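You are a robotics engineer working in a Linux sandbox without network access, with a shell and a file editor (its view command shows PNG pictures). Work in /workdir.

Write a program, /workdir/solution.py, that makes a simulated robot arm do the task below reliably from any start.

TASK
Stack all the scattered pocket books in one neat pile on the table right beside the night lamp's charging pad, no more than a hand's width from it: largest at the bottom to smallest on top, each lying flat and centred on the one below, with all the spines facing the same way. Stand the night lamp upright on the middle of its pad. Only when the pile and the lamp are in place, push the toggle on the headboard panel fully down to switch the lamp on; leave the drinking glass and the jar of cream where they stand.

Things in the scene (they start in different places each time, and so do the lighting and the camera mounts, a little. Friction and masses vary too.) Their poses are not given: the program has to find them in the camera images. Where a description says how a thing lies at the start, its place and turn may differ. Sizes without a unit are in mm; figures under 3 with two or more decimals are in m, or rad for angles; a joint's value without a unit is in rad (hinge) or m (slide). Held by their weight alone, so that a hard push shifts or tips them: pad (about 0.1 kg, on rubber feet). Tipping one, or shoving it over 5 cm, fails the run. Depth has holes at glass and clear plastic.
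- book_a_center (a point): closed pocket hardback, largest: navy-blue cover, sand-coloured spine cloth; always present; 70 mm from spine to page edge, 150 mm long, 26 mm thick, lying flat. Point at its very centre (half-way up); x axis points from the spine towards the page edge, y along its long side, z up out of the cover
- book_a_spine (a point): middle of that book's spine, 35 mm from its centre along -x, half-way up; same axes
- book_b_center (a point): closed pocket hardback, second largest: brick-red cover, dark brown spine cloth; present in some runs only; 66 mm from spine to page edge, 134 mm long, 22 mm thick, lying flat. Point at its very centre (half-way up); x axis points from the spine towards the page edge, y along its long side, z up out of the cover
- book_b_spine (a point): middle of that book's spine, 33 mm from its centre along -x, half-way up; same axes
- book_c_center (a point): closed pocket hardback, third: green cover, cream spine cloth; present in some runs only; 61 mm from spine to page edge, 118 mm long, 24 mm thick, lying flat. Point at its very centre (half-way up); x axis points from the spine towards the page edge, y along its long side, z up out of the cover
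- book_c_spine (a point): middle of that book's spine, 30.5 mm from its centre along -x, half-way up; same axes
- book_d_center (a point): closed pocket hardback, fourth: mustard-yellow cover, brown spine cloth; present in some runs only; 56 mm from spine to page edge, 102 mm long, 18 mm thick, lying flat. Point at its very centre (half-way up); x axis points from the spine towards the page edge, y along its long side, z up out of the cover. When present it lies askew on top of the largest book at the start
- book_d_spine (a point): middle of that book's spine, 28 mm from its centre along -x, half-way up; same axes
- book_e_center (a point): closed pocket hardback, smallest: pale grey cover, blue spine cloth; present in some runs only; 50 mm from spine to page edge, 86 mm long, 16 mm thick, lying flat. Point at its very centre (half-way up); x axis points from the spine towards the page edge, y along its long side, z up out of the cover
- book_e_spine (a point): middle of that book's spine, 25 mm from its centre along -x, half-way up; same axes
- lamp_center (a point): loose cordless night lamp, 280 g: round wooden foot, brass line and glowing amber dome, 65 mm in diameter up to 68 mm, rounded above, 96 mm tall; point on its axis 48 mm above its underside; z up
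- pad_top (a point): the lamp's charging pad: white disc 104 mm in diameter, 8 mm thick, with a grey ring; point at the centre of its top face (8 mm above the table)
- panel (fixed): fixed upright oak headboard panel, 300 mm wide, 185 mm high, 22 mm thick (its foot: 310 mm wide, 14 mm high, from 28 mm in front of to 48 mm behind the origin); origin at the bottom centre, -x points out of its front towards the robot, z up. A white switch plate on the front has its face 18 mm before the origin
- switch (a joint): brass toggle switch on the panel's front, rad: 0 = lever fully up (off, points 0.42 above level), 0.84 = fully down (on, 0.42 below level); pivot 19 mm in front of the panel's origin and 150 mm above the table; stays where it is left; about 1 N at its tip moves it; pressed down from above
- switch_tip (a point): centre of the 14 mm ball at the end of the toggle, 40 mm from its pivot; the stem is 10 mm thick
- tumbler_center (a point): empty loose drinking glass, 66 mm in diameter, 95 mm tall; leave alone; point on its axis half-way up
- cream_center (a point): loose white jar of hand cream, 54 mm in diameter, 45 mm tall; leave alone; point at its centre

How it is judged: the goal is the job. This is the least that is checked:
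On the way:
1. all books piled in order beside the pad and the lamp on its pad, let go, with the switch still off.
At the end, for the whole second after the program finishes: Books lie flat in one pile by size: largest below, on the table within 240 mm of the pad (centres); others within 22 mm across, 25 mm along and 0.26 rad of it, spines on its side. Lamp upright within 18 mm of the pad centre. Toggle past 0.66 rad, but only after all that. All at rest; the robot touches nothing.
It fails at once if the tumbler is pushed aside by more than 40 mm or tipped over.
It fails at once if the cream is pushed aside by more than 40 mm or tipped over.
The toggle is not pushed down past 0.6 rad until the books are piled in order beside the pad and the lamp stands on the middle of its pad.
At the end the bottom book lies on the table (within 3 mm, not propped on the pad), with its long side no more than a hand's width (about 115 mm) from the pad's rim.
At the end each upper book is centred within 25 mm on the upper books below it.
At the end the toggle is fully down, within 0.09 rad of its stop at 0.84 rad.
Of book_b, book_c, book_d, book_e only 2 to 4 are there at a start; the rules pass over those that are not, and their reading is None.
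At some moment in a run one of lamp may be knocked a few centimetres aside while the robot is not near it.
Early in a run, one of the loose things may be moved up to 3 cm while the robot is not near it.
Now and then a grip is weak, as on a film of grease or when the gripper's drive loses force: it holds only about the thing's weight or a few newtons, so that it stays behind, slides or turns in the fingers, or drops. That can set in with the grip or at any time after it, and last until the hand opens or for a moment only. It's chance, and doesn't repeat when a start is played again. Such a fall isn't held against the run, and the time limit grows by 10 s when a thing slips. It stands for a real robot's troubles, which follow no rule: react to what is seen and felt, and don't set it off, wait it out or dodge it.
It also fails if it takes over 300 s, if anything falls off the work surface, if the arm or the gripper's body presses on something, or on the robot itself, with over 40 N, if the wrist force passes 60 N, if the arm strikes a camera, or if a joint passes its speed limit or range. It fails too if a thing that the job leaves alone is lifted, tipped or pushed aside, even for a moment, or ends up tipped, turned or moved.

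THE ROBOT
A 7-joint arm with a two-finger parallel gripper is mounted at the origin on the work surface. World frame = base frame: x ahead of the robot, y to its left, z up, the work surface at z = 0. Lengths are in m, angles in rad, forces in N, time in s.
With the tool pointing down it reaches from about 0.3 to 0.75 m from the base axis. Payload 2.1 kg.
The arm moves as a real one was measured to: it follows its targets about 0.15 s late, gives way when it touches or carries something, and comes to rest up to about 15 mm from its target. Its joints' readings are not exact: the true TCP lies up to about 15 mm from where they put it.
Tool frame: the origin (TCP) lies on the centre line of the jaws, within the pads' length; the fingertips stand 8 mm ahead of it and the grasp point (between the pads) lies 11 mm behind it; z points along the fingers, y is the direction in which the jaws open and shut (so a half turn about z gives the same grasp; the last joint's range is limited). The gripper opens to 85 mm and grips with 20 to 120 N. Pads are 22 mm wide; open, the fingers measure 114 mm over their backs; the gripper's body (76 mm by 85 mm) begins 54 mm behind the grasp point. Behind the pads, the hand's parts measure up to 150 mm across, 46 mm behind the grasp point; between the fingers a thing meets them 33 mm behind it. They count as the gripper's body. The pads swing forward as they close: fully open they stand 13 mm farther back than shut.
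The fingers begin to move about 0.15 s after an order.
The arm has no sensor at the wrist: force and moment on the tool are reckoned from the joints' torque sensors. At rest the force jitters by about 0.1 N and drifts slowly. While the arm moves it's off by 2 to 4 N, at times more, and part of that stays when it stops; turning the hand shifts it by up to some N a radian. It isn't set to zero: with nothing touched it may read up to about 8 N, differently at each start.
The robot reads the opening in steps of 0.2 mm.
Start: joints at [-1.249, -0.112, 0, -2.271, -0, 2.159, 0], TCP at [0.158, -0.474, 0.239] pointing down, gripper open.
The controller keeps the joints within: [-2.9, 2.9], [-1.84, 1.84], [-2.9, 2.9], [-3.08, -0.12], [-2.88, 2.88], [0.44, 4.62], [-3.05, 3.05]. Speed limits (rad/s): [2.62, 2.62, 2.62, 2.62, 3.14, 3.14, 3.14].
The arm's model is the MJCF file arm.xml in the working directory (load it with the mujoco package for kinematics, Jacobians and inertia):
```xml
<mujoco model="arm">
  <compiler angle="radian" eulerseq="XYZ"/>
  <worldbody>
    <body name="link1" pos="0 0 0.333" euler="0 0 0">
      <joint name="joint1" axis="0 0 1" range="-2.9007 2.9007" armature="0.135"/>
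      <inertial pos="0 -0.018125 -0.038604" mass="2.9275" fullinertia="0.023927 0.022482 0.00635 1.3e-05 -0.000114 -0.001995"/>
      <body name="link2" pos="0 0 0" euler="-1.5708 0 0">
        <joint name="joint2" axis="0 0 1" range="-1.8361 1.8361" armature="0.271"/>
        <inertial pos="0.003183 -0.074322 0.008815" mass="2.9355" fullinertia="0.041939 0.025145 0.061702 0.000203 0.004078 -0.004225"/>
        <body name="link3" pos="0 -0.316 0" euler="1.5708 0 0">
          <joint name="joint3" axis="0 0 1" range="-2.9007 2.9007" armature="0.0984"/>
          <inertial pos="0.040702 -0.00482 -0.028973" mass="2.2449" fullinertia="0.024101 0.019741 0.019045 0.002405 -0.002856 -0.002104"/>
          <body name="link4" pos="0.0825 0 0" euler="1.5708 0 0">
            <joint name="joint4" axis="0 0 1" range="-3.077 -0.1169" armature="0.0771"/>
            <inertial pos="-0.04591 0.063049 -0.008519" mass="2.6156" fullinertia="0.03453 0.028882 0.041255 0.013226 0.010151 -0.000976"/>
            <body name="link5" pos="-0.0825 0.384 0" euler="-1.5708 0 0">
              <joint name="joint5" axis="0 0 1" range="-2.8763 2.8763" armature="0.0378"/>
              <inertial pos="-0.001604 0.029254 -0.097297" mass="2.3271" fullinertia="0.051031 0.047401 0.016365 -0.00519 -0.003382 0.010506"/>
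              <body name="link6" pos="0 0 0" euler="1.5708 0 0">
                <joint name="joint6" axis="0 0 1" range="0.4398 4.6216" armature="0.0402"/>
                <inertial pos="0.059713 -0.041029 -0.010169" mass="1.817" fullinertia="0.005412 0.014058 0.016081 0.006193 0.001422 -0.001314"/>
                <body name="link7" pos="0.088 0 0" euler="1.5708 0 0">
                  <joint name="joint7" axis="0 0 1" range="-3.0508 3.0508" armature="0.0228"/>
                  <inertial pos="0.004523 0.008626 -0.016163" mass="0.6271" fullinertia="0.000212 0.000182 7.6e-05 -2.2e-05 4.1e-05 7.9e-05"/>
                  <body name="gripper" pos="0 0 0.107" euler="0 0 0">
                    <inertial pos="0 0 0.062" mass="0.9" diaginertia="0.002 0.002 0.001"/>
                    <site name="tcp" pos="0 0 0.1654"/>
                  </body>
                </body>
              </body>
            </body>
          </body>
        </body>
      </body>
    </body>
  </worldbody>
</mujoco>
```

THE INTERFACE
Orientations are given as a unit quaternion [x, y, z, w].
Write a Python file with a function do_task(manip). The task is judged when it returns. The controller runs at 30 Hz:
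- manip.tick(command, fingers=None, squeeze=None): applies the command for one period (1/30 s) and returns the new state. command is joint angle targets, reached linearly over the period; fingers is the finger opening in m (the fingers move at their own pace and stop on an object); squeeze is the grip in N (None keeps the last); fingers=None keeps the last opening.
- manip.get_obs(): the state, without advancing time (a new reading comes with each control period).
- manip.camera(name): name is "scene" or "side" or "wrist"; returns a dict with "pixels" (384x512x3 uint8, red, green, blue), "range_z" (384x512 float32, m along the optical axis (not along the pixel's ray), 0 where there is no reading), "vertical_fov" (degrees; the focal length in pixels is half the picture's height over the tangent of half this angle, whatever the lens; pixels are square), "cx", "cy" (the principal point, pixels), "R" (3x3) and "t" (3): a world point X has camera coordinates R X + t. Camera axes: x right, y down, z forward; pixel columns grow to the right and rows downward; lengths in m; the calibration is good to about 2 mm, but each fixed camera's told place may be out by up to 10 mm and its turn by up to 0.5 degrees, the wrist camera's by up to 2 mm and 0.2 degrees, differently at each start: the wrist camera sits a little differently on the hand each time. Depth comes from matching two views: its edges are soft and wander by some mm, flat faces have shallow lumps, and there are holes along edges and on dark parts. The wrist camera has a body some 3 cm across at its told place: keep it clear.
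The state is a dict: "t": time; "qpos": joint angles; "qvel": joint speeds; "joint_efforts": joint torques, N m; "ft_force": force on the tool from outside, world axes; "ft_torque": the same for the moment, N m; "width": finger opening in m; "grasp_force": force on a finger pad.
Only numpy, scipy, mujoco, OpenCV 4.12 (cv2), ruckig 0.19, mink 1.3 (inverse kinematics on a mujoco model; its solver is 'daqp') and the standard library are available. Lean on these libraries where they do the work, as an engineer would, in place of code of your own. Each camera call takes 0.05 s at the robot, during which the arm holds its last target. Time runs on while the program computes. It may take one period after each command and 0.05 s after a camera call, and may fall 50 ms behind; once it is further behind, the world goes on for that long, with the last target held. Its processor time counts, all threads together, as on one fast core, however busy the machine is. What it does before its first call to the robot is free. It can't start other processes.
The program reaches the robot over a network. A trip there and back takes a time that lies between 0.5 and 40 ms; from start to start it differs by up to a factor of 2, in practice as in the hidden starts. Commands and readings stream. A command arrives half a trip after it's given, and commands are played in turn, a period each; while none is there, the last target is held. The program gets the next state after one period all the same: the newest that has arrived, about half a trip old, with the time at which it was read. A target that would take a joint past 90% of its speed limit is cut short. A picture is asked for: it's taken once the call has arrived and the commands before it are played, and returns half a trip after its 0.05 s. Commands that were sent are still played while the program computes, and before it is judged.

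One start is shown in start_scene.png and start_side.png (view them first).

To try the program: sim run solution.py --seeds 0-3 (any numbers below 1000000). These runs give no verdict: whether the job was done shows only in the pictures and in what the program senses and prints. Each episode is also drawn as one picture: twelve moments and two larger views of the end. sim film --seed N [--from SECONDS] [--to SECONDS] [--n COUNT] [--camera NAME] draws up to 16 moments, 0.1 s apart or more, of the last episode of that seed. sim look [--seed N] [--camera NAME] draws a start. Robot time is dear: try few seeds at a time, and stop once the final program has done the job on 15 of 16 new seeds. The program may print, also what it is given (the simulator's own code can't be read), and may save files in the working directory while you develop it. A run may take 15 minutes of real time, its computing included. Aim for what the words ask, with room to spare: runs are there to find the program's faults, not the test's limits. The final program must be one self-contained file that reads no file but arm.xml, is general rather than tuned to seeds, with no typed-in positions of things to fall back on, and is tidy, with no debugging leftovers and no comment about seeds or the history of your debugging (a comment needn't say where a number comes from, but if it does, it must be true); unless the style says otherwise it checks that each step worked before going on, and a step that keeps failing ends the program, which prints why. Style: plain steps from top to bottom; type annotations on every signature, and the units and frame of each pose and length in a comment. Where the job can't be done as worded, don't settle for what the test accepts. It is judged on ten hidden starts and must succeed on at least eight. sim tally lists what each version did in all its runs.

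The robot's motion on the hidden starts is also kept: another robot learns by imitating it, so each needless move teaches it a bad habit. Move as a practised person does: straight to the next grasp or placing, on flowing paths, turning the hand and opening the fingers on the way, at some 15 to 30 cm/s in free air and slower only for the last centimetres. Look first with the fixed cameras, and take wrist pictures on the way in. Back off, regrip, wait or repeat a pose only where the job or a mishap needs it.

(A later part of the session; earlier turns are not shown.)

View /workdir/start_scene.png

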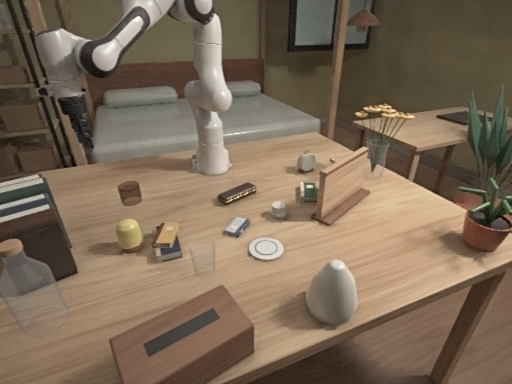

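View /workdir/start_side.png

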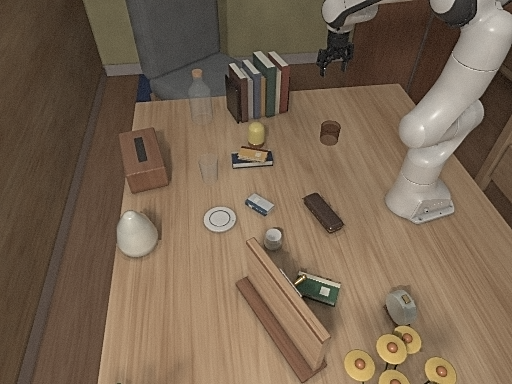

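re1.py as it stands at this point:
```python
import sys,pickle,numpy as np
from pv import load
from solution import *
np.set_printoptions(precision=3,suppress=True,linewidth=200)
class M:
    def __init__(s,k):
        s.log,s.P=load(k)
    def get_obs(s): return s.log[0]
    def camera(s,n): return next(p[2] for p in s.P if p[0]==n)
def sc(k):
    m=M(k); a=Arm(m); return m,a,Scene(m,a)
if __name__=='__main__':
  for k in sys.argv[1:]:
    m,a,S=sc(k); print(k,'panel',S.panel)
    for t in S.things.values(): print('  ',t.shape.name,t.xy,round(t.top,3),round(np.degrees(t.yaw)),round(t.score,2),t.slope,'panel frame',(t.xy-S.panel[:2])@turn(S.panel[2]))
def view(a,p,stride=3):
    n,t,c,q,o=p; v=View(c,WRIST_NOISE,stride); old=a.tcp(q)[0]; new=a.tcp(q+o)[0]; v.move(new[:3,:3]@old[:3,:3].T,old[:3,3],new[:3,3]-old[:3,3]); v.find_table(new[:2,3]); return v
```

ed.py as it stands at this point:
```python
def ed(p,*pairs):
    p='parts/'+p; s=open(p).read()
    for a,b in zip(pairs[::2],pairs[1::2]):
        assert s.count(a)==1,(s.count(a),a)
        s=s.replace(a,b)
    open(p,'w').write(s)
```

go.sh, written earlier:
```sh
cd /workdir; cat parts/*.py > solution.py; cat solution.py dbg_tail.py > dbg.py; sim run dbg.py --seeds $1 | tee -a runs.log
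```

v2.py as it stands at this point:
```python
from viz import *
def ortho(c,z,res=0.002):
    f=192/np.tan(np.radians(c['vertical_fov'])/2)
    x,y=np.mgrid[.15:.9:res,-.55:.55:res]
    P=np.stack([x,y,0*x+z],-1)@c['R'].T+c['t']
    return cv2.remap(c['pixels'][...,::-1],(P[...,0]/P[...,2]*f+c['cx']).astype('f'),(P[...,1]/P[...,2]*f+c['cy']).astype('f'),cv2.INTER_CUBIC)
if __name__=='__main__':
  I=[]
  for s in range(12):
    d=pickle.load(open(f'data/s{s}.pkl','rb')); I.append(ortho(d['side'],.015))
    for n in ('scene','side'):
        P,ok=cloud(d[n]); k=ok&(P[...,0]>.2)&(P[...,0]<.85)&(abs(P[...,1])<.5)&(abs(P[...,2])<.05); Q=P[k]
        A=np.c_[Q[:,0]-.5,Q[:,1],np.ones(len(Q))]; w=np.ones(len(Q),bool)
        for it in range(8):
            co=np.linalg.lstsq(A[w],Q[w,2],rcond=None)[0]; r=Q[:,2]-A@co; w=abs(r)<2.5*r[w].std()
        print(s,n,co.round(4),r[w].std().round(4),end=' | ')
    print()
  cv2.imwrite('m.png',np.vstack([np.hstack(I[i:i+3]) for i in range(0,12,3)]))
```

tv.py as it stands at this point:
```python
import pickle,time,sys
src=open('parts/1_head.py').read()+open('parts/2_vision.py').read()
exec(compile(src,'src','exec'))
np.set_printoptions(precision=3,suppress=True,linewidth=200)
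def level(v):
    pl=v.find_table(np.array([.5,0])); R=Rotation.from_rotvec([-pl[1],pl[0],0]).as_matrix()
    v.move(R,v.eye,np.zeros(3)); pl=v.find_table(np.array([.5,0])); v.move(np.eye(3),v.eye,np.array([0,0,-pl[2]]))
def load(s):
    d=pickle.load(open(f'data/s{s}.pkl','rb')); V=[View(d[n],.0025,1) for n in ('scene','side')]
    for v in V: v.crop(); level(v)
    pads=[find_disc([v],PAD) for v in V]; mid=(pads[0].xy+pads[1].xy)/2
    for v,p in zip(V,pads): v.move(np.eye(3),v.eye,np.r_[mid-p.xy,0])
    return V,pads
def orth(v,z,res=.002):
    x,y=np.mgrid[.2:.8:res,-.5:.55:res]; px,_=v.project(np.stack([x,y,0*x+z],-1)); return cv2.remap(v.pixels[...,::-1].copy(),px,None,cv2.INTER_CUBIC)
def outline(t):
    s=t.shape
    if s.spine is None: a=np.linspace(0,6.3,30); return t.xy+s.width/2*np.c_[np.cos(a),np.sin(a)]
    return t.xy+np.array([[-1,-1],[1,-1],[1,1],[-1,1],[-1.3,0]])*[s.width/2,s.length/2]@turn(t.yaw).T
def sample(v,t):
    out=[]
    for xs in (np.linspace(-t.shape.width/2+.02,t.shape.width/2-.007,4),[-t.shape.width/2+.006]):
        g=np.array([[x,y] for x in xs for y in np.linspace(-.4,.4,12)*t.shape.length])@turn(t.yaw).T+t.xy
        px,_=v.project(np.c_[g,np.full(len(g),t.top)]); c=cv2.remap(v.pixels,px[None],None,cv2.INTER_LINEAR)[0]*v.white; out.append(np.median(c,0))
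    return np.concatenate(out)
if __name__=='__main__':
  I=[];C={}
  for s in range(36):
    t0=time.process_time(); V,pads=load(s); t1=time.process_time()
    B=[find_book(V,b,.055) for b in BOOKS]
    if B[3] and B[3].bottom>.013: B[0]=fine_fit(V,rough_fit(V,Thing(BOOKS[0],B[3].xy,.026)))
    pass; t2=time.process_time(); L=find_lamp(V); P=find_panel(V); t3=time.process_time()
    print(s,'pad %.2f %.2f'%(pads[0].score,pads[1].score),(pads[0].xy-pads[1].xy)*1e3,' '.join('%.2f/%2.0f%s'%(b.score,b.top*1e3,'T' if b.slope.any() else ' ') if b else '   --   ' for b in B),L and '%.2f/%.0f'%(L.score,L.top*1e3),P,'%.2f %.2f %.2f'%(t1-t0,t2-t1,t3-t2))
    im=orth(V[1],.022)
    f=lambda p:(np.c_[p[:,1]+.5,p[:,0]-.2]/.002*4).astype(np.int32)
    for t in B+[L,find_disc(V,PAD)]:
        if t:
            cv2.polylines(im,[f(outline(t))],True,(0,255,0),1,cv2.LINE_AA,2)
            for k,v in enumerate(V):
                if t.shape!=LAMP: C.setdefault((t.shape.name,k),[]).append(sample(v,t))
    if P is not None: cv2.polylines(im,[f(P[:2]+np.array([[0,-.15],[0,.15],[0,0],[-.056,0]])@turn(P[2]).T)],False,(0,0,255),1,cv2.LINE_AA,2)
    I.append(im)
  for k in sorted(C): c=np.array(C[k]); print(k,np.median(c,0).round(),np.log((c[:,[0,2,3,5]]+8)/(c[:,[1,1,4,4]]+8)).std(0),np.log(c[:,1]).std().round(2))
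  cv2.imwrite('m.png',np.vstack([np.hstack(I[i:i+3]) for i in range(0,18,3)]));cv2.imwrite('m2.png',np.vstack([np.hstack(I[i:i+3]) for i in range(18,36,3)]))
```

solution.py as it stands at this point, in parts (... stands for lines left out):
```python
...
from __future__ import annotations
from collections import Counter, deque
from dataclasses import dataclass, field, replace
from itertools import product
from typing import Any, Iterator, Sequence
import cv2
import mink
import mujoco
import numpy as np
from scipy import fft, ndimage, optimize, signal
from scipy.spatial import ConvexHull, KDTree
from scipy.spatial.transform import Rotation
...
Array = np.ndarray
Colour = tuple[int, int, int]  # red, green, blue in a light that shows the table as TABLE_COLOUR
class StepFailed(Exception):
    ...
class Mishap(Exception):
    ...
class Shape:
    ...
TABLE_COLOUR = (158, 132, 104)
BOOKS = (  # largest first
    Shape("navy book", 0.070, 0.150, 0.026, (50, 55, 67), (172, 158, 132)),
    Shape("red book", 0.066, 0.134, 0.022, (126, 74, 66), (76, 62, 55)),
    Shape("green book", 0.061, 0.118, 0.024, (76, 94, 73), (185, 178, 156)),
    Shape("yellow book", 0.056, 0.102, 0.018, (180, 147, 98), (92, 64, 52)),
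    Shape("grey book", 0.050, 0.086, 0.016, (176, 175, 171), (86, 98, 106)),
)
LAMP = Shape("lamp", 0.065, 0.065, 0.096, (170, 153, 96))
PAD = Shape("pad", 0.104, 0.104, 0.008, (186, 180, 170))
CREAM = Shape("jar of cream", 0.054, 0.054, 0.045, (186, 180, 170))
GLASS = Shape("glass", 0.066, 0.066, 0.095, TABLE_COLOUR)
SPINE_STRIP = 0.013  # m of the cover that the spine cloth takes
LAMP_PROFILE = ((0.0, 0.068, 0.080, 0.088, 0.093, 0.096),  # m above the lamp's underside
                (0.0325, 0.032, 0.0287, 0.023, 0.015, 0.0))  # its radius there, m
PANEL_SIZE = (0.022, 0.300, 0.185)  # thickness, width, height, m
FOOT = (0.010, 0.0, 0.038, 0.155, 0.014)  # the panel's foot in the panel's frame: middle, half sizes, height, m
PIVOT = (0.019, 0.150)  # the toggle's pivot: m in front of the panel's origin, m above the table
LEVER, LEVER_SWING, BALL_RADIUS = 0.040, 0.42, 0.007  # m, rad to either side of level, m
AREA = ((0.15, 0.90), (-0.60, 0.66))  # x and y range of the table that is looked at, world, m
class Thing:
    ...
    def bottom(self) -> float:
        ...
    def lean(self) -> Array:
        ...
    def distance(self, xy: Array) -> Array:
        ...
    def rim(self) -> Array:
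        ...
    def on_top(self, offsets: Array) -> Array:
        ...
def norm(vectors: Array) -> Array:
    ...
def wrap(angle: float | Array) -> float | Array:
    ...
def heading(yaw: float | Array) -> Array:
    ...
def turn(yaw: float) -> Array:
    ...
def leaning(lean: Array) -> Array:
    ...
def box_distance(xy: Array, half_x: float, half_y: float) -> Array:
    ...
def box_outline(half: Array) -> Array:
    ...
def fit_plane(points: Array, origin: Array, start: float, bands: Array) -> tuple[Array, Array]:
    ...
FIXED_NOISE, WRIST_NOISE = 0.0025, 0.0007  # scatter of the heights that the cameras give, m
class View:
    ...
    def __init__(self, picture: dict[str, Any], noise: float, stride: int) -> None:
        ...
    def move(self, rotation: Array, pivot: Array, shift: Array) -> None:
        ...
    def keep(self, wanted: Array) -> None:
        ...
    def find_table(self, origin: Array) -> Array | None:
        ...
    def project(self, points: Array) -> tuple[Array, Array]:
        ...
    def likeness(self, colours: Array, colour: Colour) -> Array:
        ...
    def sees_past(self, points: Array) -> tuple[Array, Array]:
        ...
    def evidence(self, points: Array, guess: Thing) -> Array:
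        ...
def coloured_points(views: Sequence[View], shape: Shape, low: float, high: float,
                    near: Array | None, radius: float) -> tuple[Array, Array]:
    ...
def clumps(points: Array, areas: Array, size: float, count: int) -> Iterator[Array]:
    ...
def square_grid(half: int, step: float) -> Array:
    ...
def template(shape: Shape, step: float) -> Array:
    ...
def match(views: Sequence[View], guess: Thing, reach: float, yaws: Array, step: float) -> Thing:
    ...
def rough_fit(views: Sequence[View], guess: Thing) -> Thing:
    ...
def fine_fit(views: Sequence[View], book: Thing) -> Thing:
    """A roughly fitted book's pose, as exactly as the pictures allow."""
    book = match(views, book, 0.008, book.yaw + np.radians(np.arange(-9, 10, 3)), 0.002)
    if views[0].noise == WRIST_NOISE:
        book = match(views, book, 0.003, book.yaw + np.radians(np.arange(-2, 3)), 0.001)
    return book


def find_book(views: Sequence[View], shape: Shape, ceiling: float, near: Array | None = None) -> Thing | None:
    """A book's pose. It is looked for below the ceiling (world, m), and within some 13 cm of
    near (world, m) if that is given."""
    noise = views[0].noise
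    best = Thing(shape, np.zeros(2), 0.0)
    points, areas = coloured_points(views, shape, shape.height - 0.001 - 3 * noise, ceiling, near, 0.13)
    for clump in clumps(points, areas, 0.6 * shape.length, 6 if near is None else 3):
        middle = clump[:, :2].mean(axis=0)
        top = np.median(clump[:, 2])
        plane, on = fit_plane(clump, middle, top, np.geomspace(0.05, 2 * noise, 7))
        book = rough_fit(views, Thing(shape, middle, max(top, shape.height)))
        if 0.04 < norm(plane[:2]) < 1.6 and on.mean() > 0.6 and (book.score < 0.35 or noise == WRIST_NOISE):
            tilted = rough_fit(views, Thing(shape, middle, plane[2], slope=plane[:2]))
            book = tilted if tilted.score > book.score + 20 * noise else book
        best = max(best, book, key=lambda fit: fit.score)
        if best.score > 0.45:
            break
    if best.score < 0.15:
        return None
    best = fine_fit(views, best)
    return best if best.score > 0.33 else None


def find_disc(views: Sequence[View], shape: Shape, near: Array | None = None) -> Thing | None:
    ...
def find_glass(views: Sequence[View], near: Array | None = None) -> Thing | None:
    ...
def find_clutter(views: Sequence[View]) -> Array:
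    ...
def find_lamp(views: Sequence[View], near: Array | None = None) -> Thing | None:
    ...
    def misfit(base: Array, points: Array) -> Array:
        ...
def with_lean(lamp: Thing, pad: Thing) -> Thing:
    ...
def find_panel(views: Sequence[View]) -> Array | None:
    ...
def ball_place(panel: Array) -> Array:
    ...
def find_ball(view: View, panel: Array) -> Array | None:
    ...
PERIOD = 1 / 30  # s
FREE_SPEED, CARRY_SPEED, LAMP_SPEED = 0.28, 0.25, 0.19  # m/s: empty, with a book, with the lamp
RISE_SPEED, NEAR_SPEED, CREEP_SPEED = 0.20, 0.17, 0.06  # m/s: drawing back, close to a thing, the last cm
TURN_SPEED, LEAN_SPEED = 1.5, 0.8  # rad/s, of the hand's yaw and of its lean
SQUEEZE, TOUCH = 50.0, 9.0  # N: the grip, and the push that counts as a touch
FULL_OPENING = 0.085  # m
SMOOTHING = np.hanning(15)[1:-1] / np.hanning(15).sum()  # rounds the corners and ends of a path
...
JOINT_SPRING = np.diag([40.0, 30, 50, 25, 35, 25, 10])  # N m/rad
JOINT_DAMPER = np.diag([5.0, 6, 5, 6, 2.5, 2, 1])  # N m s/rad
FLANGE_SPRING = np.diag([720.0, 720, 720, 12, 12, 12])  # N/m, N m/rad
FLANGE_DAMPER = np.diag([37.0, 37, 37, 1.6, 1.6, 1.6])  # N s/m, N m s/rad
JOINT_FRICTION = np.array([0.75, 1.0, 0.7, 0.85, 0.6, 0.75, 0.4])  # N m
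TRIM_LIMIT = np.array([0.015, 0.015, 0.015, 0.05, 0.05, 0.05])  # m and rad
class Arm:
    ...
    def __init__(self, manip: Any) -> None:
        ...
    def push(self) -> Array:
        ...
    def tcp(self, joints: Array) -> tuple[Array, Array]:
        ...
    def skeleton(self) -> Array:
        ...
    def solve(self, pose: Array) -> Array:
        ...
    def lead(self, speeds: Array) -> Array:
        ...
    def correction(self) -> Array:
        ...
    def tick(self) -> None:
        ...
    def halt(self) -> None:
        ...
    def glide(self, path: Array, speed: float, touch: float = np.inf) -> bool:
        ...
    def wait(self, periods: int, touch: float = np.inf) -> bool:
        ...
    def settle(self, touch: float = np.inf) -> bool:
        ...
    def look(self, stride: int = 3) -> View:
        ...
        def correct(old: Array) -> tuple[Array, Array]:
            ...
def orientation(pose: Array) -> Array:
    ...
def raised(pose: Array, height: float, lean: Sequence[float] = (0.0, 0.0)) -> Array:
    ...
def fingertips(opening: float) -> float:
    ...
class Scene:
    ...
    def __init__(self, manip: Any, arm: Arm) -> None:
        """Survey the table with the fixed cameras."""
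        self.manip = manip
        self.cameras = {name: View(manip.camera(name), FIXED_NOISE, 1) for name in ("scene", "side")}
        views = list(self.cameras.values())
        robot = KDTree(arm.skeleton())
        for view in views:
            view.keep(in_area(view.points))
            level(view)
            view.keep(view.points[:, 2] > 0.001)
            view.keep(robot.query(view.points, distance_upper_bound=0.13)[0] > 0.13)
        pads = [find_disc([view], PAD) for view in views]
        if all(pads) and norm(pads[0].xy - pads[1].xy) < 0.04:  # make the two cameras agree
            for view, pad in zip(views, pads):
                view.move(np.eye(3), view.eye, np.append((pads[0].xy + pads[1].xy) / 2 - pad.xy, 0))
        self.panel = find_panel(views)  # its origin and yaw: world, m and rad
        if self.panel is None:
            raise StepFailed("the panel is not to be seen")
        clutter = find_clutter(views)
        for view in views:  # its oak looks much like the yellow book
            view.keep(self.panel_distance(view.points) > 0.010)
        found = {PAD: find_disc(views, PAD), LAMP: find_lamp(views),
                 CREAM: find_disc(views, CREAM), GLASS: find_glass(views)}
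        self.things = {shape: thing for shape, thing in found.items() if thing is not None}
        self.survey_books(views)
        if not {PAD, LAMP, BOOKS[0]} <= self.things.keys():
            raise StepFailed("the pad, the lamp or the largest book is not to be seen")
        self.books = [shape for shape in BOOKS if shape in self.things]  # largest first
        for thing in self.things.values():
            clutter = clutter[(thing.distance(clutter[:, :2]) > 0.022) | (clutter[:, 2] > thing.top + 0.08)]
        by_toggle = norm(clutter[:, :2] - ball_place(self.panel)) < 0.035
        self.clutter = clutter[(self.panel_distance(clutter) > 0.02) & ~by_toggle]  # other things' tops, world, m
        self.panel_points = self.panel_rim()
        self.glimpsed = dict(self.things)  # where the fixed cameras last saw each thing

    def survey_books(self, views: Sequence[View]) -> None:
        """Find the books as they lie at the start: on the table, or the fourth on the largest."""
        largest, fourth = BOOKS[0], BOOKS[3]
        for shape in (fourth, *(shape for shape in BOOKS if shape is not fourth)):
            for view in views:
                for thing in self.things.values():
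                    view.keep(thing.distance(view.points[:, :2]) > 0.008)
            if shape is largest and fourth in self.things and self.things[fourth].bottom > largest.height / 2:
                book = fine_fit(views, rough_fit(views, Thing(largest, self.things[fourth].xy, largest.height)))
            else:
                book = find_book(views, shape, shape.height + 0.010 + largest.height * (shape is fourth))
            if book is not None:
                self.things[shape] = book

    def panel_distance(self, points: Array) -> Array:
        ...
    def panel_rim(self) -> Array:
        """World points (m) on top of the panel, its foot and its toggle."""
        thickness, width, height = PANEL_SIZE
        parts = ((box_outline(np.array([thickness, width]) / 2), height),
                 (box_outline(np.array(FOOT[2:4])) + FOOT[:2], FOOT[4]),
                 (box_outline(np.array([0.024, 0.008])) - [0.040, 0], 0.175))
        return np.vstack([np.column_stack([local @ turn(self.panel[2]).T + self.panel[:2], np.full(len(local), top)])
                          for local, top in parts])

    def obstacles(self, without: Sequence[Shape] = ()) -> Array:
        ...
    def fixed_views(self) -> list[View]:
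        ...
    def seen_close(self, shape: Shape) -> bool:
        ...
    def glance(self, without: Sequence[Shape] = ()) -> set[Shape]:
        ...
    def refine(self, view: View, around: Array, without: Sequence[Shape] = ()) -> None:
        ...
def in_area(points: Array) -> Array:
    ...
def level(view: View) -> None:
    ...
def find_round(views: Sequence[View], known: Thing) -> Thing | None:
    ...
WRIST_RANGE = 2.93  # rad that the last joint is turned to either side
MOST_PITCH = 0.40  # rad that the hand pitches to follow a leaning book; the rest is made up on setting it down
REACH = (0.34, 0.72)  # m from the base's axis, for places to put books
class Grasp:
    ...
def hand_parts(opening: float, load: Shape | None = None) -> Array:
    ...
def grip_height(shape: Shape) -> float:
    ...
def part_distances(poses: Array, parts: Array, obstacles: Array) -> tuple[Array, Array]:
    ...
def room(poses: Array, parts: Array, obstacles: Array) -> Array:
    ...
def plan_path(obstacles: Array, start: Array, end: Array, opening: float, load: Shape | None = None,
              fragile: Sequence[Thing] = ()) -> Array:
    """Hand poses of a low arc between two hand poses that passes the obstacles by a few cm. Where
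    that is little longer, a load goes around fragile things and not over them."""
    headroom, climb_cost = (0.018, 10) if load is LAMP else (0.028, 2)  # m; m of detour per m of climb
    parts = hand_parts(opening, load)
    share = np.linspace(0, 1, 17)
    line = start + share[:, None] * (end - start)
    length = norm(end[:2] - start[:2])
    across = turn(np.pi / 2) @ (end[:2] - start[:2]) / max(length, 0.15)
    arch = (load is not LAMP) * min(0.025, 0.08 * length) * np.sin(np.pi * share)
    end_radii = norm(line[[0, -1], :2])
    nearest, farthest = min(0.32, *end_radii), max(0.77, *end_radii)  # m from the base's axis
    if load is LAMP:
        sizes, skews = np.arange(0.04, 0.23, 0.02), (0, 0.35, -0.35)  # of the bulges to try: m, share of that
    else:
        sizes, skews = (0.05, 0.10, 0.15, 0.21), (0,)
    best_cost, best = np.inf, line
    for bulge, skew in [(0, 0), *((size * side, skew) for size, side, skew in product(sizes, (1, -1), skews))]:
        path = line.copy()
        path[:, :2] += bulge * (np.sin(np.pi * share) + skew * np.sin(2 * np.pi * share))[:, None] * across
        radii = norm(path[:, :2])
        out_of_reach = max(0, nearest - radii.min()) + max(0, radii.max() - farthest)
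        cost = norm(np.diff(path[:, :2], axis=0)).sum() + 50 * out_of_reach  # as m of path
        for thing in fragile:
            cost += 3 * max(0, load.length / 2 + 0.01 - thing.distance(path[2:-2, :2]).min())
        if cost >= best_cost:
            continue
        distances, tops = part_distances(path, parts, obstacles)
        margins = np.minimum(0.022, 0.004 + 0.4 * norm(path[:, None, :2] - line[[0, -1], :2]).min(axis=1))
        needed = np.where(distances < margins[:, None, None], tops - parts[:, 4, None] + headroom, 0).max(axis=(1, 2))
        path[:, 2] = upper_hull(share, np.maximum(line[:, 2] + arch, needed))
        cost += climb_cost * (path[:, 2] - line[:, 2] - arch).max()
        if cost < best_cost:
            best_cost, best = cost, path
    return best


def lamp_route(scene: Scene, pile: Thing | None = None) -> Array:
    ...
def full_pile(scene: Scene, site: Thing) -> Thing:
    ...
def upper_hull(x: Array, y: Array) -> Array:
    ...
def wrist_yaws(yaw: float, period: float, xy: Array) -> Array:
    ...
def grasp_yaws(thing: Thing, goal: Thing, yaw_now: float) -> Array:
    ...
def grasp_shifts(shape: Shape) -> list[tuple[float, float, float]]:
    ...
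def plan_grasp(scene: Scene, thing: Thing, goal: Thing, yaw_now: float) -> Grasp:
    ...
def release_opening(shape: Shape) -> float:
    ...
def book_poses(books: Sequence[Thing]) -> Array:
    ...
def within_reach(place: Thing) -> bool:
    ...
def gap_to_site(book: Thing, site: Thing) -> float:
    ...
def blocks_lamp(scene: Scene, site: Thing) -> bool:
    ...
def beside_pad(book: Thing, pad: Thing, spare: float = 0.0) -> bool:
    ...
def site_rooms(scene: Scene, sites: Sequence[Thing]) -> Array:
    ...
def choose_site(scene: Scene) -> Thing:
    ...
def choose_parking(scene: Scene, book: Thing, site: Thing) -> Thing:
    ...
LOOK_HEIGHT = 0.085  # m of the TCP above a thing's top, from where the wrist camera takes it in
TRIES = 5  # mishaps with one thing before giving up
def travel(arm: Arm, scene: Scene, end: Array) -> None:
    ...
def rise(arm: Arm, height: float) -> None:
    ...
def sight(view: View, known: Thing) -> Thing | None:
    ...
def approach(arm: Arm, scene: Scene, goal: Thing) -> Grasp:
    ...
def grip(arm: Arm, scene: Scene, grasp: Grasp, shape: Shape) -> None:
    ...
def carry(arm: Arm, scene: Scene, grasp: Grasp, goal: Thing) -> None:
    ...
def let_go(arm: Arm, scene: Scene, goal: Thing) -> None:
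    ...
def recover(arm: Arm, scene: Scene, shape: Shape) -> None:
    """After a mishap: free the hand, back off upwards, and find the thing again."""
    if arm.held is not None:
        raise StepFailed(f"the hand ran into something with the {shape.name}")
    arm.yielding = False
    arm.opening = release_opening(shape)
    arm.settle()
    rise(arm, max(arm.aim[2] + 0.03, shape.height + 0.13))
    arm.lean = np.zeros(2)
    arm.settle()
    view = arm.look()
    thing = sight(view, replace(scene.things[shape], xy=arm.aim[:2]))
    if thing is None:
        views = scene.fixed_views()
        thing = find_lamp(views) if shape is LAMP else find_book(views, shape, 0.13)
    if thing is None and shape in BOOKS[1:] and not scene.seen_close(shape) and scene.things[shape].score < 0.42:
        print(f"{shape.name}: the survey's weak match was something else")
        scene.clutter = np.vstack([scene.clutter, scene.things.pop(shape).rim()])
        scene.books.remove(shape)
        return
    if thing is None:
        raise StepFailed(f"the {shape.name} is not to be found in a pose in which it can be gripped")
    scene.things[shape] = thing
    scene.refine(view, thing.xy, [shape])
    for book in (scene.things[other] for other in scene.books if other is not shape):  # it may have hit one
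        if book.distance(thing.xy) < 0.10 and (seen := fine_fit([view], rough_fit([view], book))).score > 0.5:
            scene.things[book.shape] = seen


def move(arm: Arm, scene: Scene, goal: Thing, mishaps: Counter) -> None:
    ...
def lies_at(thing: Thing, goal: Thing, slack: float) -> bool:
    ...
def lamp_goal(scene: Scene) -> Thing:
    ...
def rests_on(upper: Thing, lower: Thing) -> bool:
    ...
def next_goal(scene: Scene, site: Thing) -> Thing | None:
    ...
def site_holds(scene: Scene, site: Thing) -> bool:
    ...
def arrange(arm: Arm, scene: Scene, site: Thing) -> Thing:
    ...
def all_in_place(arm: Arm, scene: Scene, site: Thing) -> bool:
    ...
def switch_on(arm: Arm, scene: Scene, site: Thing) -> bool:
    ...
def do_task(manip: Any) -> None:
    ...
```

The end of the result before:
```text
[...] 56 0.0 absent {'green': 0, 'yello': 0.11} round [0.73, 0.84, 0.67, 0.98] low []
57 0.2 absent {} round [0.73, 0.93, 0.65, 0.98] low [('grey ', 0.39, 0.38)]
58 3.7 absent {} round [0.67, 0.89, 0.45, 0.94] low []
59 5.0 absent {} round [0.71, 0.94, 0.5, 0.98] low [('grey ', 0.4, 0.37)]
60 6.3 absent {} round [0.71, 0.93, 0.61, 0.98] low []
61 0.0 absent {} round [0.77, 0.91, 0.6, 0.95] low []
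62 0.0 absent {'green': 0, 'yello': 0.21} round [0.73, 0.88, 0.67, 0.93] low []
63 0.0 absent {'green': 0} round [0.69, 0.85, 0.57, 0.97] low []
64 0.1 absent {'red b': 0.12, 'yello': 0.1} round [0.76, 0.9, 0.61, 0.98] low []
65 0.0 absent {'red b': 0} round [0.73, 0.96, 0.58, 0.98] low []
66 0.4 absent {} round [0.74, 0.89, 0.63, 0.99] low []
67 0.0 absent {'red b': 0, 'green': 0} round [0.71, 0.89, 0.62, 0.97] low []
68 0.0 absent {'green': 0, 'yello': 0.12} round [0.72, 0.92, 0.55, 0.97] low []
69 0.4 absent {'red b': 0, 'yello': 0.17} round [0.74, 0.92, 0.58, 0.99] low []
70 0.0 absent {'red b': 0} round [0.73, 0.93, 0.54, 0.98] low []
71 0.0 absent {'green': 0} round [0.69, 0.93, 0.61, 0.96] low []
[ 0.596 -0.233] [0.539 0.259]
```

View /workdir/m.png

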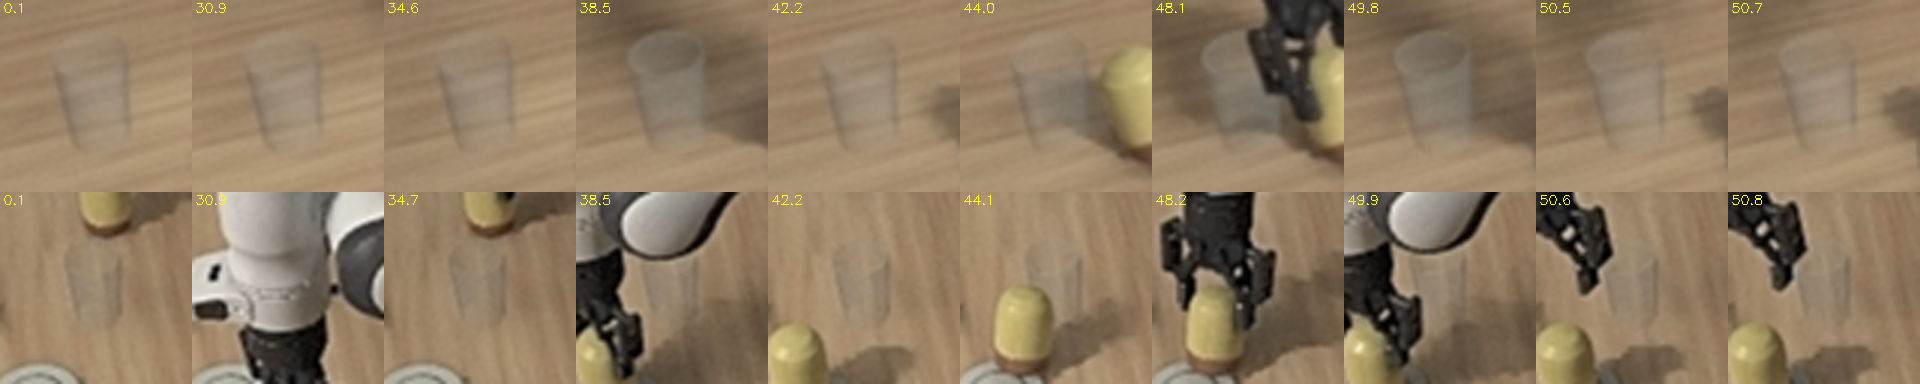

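```bash
cd /workdir; export OPENBLAS_NUM_THREADS=1; cat > gb.py <<'E'
import pickle,cv2,solution as S
from re1 import *
class M2:
    def __init__(s,d): s.d=d
    def get_obs(s): return s.d['obs']
    def camera(s,n): return s.d[n]
ff=S.fine_fit; L={}
def f2(v,g):
    r=ff(v,g); L[g.shape]=r; return r
S.fine_fit=f2
I=[]
for a in sys.argv[1:]:
    s,b=map(int,a.split(':')); L.clear(); m=M2(pickle.load(open(f'data/s{s}.pkl','rb'))); c=Scene(m,Arm(m)); t=L[BOOKS[b]]; row=[]
    for n in ('scene','side'):
        u=c.cameras[n].project(np.append(t.xy,t.top))[0].round()
        im=cv2.resize(cv2.getRectSubPix(m.d[n]['pixels'][...,::-1].copy(),(70,70),tuple(map(float,u))),None,fx=3,fy=3,interpolation=2)
        cv2.polylines(im,[((c.cameras[n].project(t.rim()[:-1])[0]-u+35)*3).astype(np.int32)],True,(0,255,0),1)
        cv2.putText(im,'%d %.2f z%.0f'%(s,t.score,t.top*1e3),(3,12),0,.45,(0,255,255)); row.append(im)
    I.append(np.vstack(row))
cv2.imwrite('m.png',np.hstack(I))
E
python gb.py 16:4 55:4 50:4 57:4 59:4 34:4 49:2 46:3
```

View /workdir/m.png

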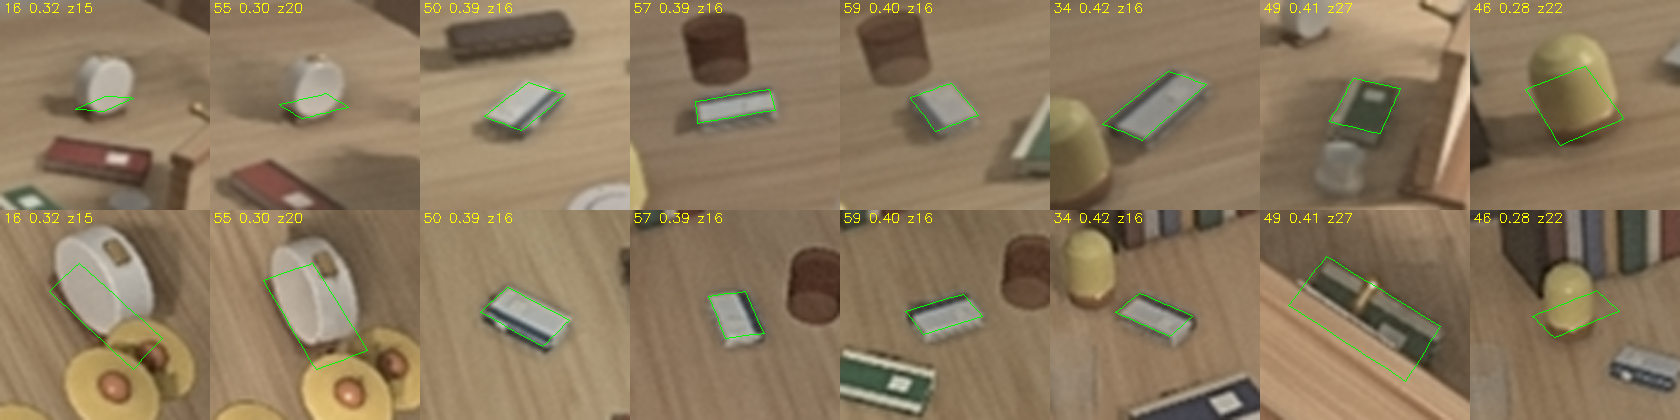

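```bash
cd /workdir; export OPENBLAS_NUM_THREADS=1; python - <<'E'
from ed import ed
ed('2_vision.py','''def find_book(views: Sequence[View], shape: Shape, ceiling: float, near: Array | None = None) -> Thing | None:
    """A book's pose. It is looked for below the ceiling (world, m), and within some 13 cm of
    near (world, m) if that is given."""''','''def find_book(views: Sequence[View], shape: Shape, ceiling: float, near: Array | None = None,
              may_lean: bool = True) -> Thing | None:
    """A book's pose. It is looked for below the ceiling (world, m), and within some 13 cm of
    near (world, m) if that is given."""''',
'''        if 0.04 < norm(plane[:2]) < 1.6 and on.mean() > 0.6 and (book.score < 0.35 or noise == WRIST_NOISE):
''','''        aslant = may_lean and 0.04 < norm(plane[:2]) < 1.6 and on.mean() > 0.6
        if aslant and (book.score < 0.35 or noise == WRIST_NOISE):
''')
ed('4_world.py','''                book = find_book(views, shape, shape.height + 0.010 + largest.height * (shape is fourth))
''','''                ceiling = shape.height + 0.010 + largest.height * (shape is fourth)
                book = find_book(views, shape, ceiling, may_lean=False)
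''')
E
cat parts/*.py > solution.py; cat > sv.py <<'E'
import pickle,cv2,solution as S
from re1 import *
class M2:
    def __init__(s,d): s.d=d
    def get_obs(s): return s.d['obs']
    def camera(s,n): return s.d[n]
ff=S.fine_fit; L={}
def f2(v,g):
    r=ff(v,g); L[g.shape]=r; return r
S.fine_fit=f2
A=[];B=[]
for s in range(72):
    L.clear(); m=M2(pickle.load(open(f'data/s{s}.pkl','rb'))); c=Scene(m,Arm(m))
    for b,t in L.items():
        if b is BOOKS[0] and BOOKS[3] in c.things: continue
        (B if b in c.things else A).append((round(t.score,2),s,b.name[:5]))
    if not 3<=len(c.books)<=5: print('count',s)
print(sorted(A)[::-1][:12]); print(sorted(B)[:12])
E
python sv.py
```

```text
[(0.3, 55, 'grey '), (0.28, 46, 'yello'), (0.28, 16, 'grey '), (0.22, 51, 'yello'), (0.22, 50, 'yello'), (0.21, 54, 'grey '), (0.21, 40, 'grey '), (0.21, 14, 'grey '), (0.2, 30, 'grey '), (0.2, 4, 'grey '), (0.19, 43, 'yello'), (0.19, 37, 'grey ')]
[(0.39, 50, 'grey '), (0.39, 57, 'grey '), (0.4, 59, 'grey '), (0.41, 49, 'green'), (0.42, 34, 'grey '), (0.44, 10, 'grey '), (0.44, 44, 'grey '), (0.46, 6, 'red b'), (0.46, 34, 'navy '), (0.46, 63, 'red b'), (0.47, 6, 'grey '), (0.47, 8, 'red b')]
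```

```bash
cd /workdir; export OPENBLAS_NUM_THREADS=1; python - <<'E'
from ed import ed
ed('4_world.py','''        self.survey_books(views)
''','''        self.survey_books(views, clutter)
''','''    def survey_books(self, views: Sequence[View]) -> None:
        """Find the books as they lie at the start: on the table, or the fourth on the largest."""
        largest, fourth = BOOKS[0], BOOKS[3]
''','''    def survey_books(self, views: Sequence[View], tops: Array) -> None:
        """Find the books as they lie at the start: on the table, or the fourth on the largest. They
        are not where the tops (world, m) show something taller."""
        largest, fourth = BOOKS[0], BOOKS[3]
        taller = KDTree(tops[(tops[:, 2] > 0.06) & (tops[:, 2] < 0.13), :2])
        for view in views:
            view.keep(taller.query(view.points[:, :2], distance_upper_bound=0.018)[0] > 0.018)
''')
E
cat parts/*.py > solution.py; python sv.py
```

```text
[(0.18, 23, 'yello'), (0.18, 4, 'grey ')]
[(0.39, 50, 'grey '), (0.39, 57, 'grey '), (0.4, 59, 'grey '), (0.41, 49, 'green'), (0.42, 34, 'grey '), (0.44, 10, 'grey '), (0.44, 44, 'grey '), (0.46, 6, 'red b'), (0.46, 34, 'navy '), (0.46, 63, 'red b'), (0.47, 6, 'grey '), (0.47, 8, 'red b')]
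```

```bash
cd /workdir; export OPENBLAS_NUM_THREADS=1; python - <<'E'
from ed import ed
ed('2_vision.py','''    return best if best.score > 0.33 else None
''','''    return best if best.score > (0.33 if may_lean else 0.27) else None  # a free lean fits more things by chance
''')
ed('5_task.py','score < 0.42:','score < 0.36:')
E
cat parts/*.py > solution.py; awk 'length>120{print FNR": "$0}' solution.py; python tp.py 0 72 2>&1 | grep -E "FAILED| r-?[0-8] |z2[0-9][0-9]|^50|Error" ; python tp.py 48 72 >/dev/null
```

View /workdir/m.png

```text
50 0.51 0.54 0.65  --  0.39 | 1.10 0.26 0.09 0.024 ['nav r23 o0 z66', 'red r60 o0 z78', 'gre r60 o0 z97', 'gre r60 o0 z116', 'lam r43 o0 z85']
54 0.33 0.58 0.49 0.69  --  | 0.51 0.11 0.04 0.015 ['yel r23 o0 z69', 'nav r19 o0 z209', 'red r42 o0 z73', 'gre r21 o0 z97', 'yel r60 o0 z115', 'lam r56 o0 z85']
57 0.35 0.61 0.66 0.57 0.39 | 0.76 0.21 0.06 0.169 ['yel r27 o0 z70', 'red r14 o34 z73', 'nav r53 o0 z79', 'red r33 o0 z73', 'gre r43 o0 z91', 'yel r26 o0 z115', 'gre r4 o5 z134', 'lam r32 o0 z85']
```

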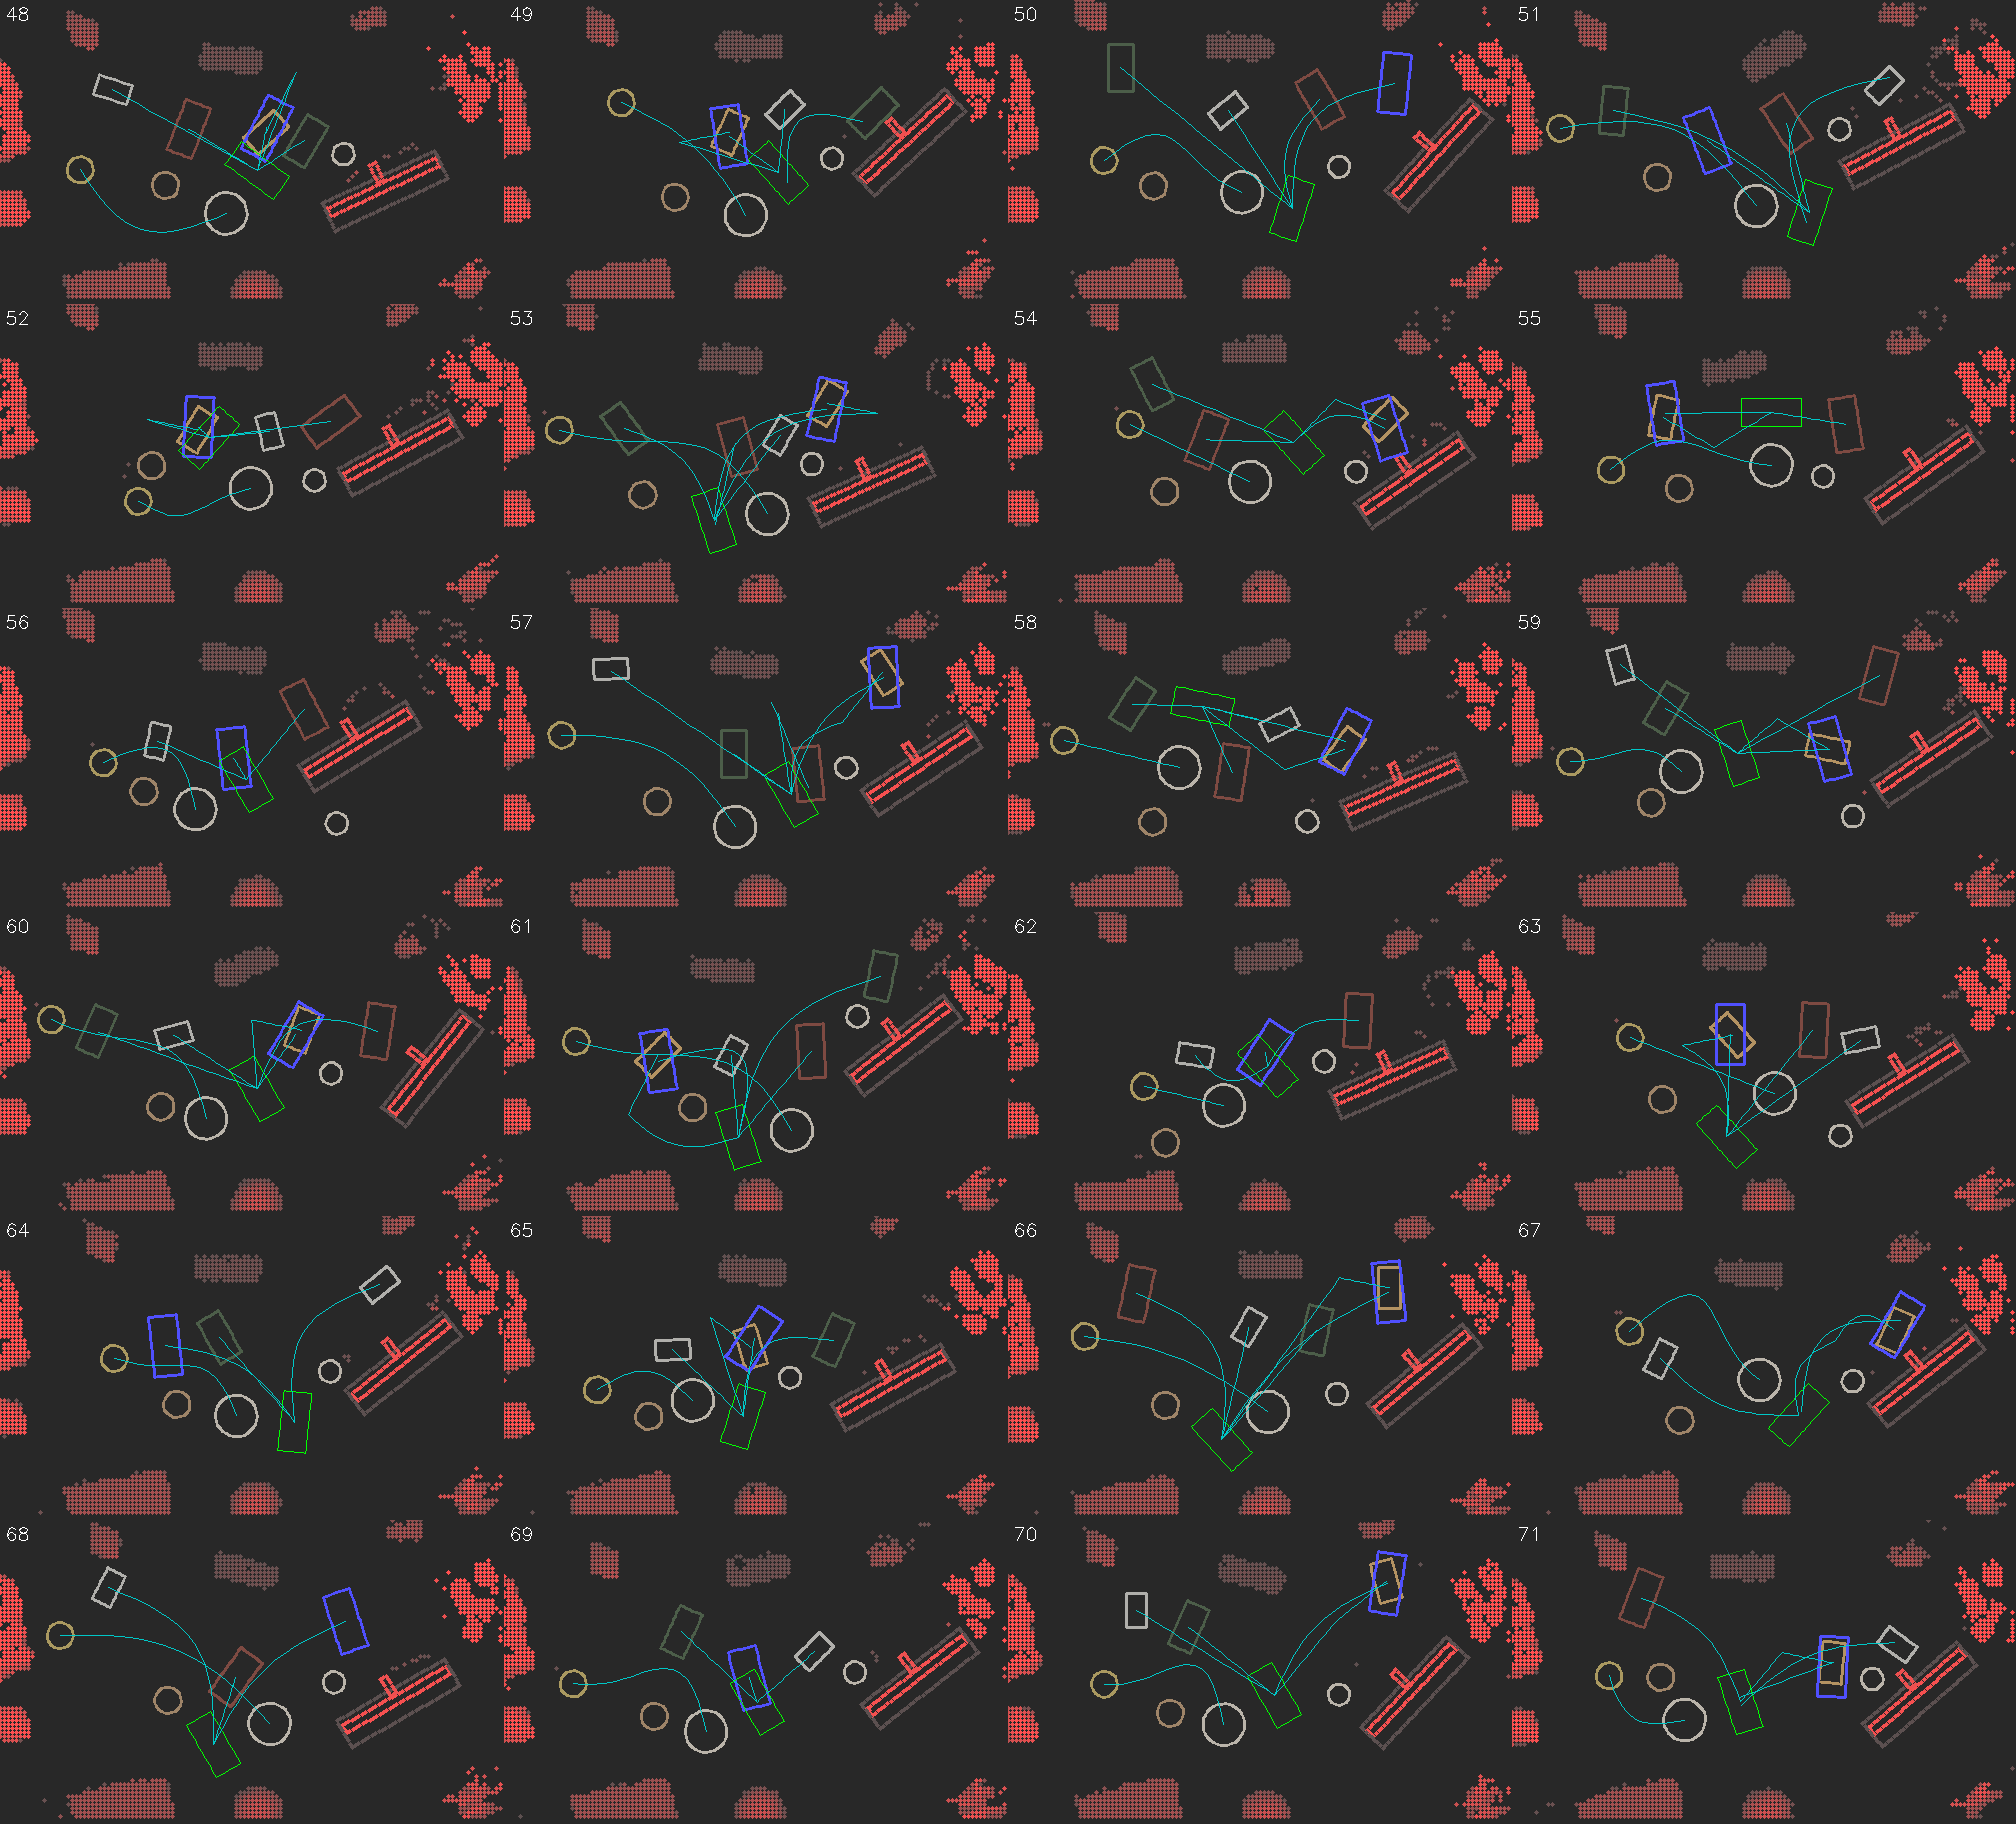

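```bash
cd /workdir; export OPENBLAS_NUM_THREADS=1; python - <<'E'
from ed import ed
ed('1_head.py','''AREA = (''','''TOGGLE_TOP = 0.175  # m above the table that the toggle stays below
AREA = (''')
ed('4_world.py','- [0.040, 0], 0.175))','- [0.040, 0], TOGGLE_TOP))',
'''        distances, tops = part_distances(path, parts, obstacles)
        margins''','''        distances, tops = part_distances(path, parts, obstacles)
        if load is not None:
            distances[:, -1, np.isclose(tops, TOGGLE_TOP)] = np.inf  # a load passes under the toggle
        margins''')
E
cat parts/*.py > solution.py; python tp.py 52 56; bash go.sh 54
```

```text
52 0.22 0.67  --  0.63 0.63 | 0.72 0.12 0.05 0.044 ['yel r29 o0 z67', 'nav r13 o0 z44', 'red r52 o0 z80', 'yel r29 o0 z91', 'gre r20 o0 z110', 'lam r36 o0 z85']
53 0.33 0.63 0.70 0.60 0.58 | 0.60 0.13 0.04 0.134 ['yel r38 o0 z68', 'nav r24 o0 z66', 'red r14 o12 z73', 'gre r60 o0 z97', 'yel r38 o0 z115', 'gre r19 o0 z134', 'lam r28 o0 z85']
54 0.33 0.58 0.49 0.69  --  | 0.75 0.19 0.07 0.023 ['yel r23 o0 z69', 'nav r19 o0 z65', 'red r42 o0 z73', 'gre r21 o0 z97', 'yel r60 o0 z115', 'lam r56 o0 z85']
55 0.28 0.59  --  0.58  --  | 0.68 0.07 0.04 0.026 ['yel r35 o0 z69', 'nav r23 o0 z73', 'red r52 o0 z72', 'yel r50 o0 z91', 'lam r48 o0 z85']
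seed 54: ran (44.89 s, 0.4 s of it while the program computed)
  peaks (forces smoothed over 0.04 s; joint_speed as a share of its limit): {'wrist_N': 12.91, 'joint_speed': 0.62}
  printed:
    done: the books are piled, the lamp is on its pad and the toggle is down
      0.4 next_goal --> yellow (389,219) z18.0 y45.0 s0.00
      3.9 sight yellow (437,339) z44.1 y42.0 s0.85 d(-2,-4,1.3) -3.0deg
      3.9 find_ball None exp [537. 379.]
      5.2 grip w54.6 F53 room23 off0 err[-1 -1 -1  1  4  0]
      6.8 carry push[-1.4 -0.2  3.4] err[-1 -1 -1  2  1 -5]
      7.7 sight yellow (388,218) z18.0 y45.0 s0.85 d(-1,-1,0.0) 0.0deg
      7.7 next_goal --> navy b (496,114) z26.0 y132.0 s0.00
      8.8 sight navy b (458,335) z26.0 y105.0 s0.85 d(-3,-7,0.0) -3.0deg
      8.8 find_ball [536.6 369.  161.9] exp [537. 379.]
     10.8 grip w68.9 F58 room20 off0 err[ 0  0 -1  0  2  1]
     12.9 carry push[0.2 1.7 1.3] err[ 1 -1 -1 -2 -6 -6]
     13.9 sight navy b (497,116) z26.0 y132.0 s0.89 d(1,2,0.0) 0.0deg
     13.9 next_goal --> red bo (497,116) z48.0 y132.0 s0.00
     15.1 sight red bo (488,-116) z22.0 y-110.0 s0.85 d(-2,-13,0.0) 1.0deg
     16.5 grip w64.7 F56 room45 off0 err[ 0  0 -2 -4  2 -7]
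     18.9 carry push[-2.8  0.8  3.5] err[  1   1  -3   4 -10  31]
     19.1 GLANCE moved lamp (452,-295) z91.3 y0.0 s0.92 -> lamp (414,-258) z94.8 y0.0 s1.00
     19.9 sight red bo (492,114) z48.0 y130.0 s0.81 d(-5,-2,-0.0) -2.0deg
     19.9 next_goal --> lamp (597,-9) z104.0 y0.0 s0.00
     21.6 sight lamp (421,-268) z97.4 y0.0 s0.99 d(7,-9,2.7) 0.0deg
     23.0 grip w62.9 F56 room60 off0 err[-1  1 -2  2  1  3]
     25.4 carry push[-11.5   3.3  33. ] err[ 0 -1  0 -2 -4  2]
     26.5 sight lamp (595,-8) z106.0 y0.0 s0.97 d(-1,1,2.0) 0.0deg
     26.5 next_goal --> green  (497,116) z72.0 y132.0 s0.00
     28.1 sight green  (346,-245) z24.0 y128.0 s0.87 d(-5,-5,0.0) 11.0deg
     29.5 grip w59.8 F54 room51 off0 err[ 0  1 -1  0  3 -8]
     32.2 carry push[-1.1  0.3  4.5] err[-1  0 -2  0 -4  7]
     33.1 sight green  (496,118) z72.0 y132.0 s0.87 d(-1,1,0.0) 0.0deg
     33.1 next_goal --> yellow (497,116) z90.0 y132.0 s0.00
     34.5 sight yellow (387,219) z18.0 y46.0 s0.84 d(-1,1,0.0) 1.0deg
     35.9 grip w54.6 F53 room60 off0 err[ 0  0 -1 -1  3  7]
     37.9 carry push[-1.   1.7  2.4] err[ 0  0 -3  1 -2 -2]
     38.8 sight yellow (498,115) z90.2 y132.0 s0.82 d(1,-1,0.2) 0.0deg
     38.8 next_goal --> None
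     40.2 find_ball [533.6 372.6 162.3] exp [537. 369.]
     41.0 next_goal --> None
     42.6 find_ball [535.7 374.5 134.2] exp [537. 369.]
     43.2 next_goal --> None
    offsets [  0.   8.   5.  -3.   6. -15.  -0.] t 43.1833
    END moved [('glass', [0.0, 0.0]), ('jar o', [0.0, 0.0]), ('pad', [2.0, -2.0])] lamp-pad [-2. -7.]
    key 159462
seed 54 drawn, picture: /workdir/pics/film_93_54.png
1 run
```

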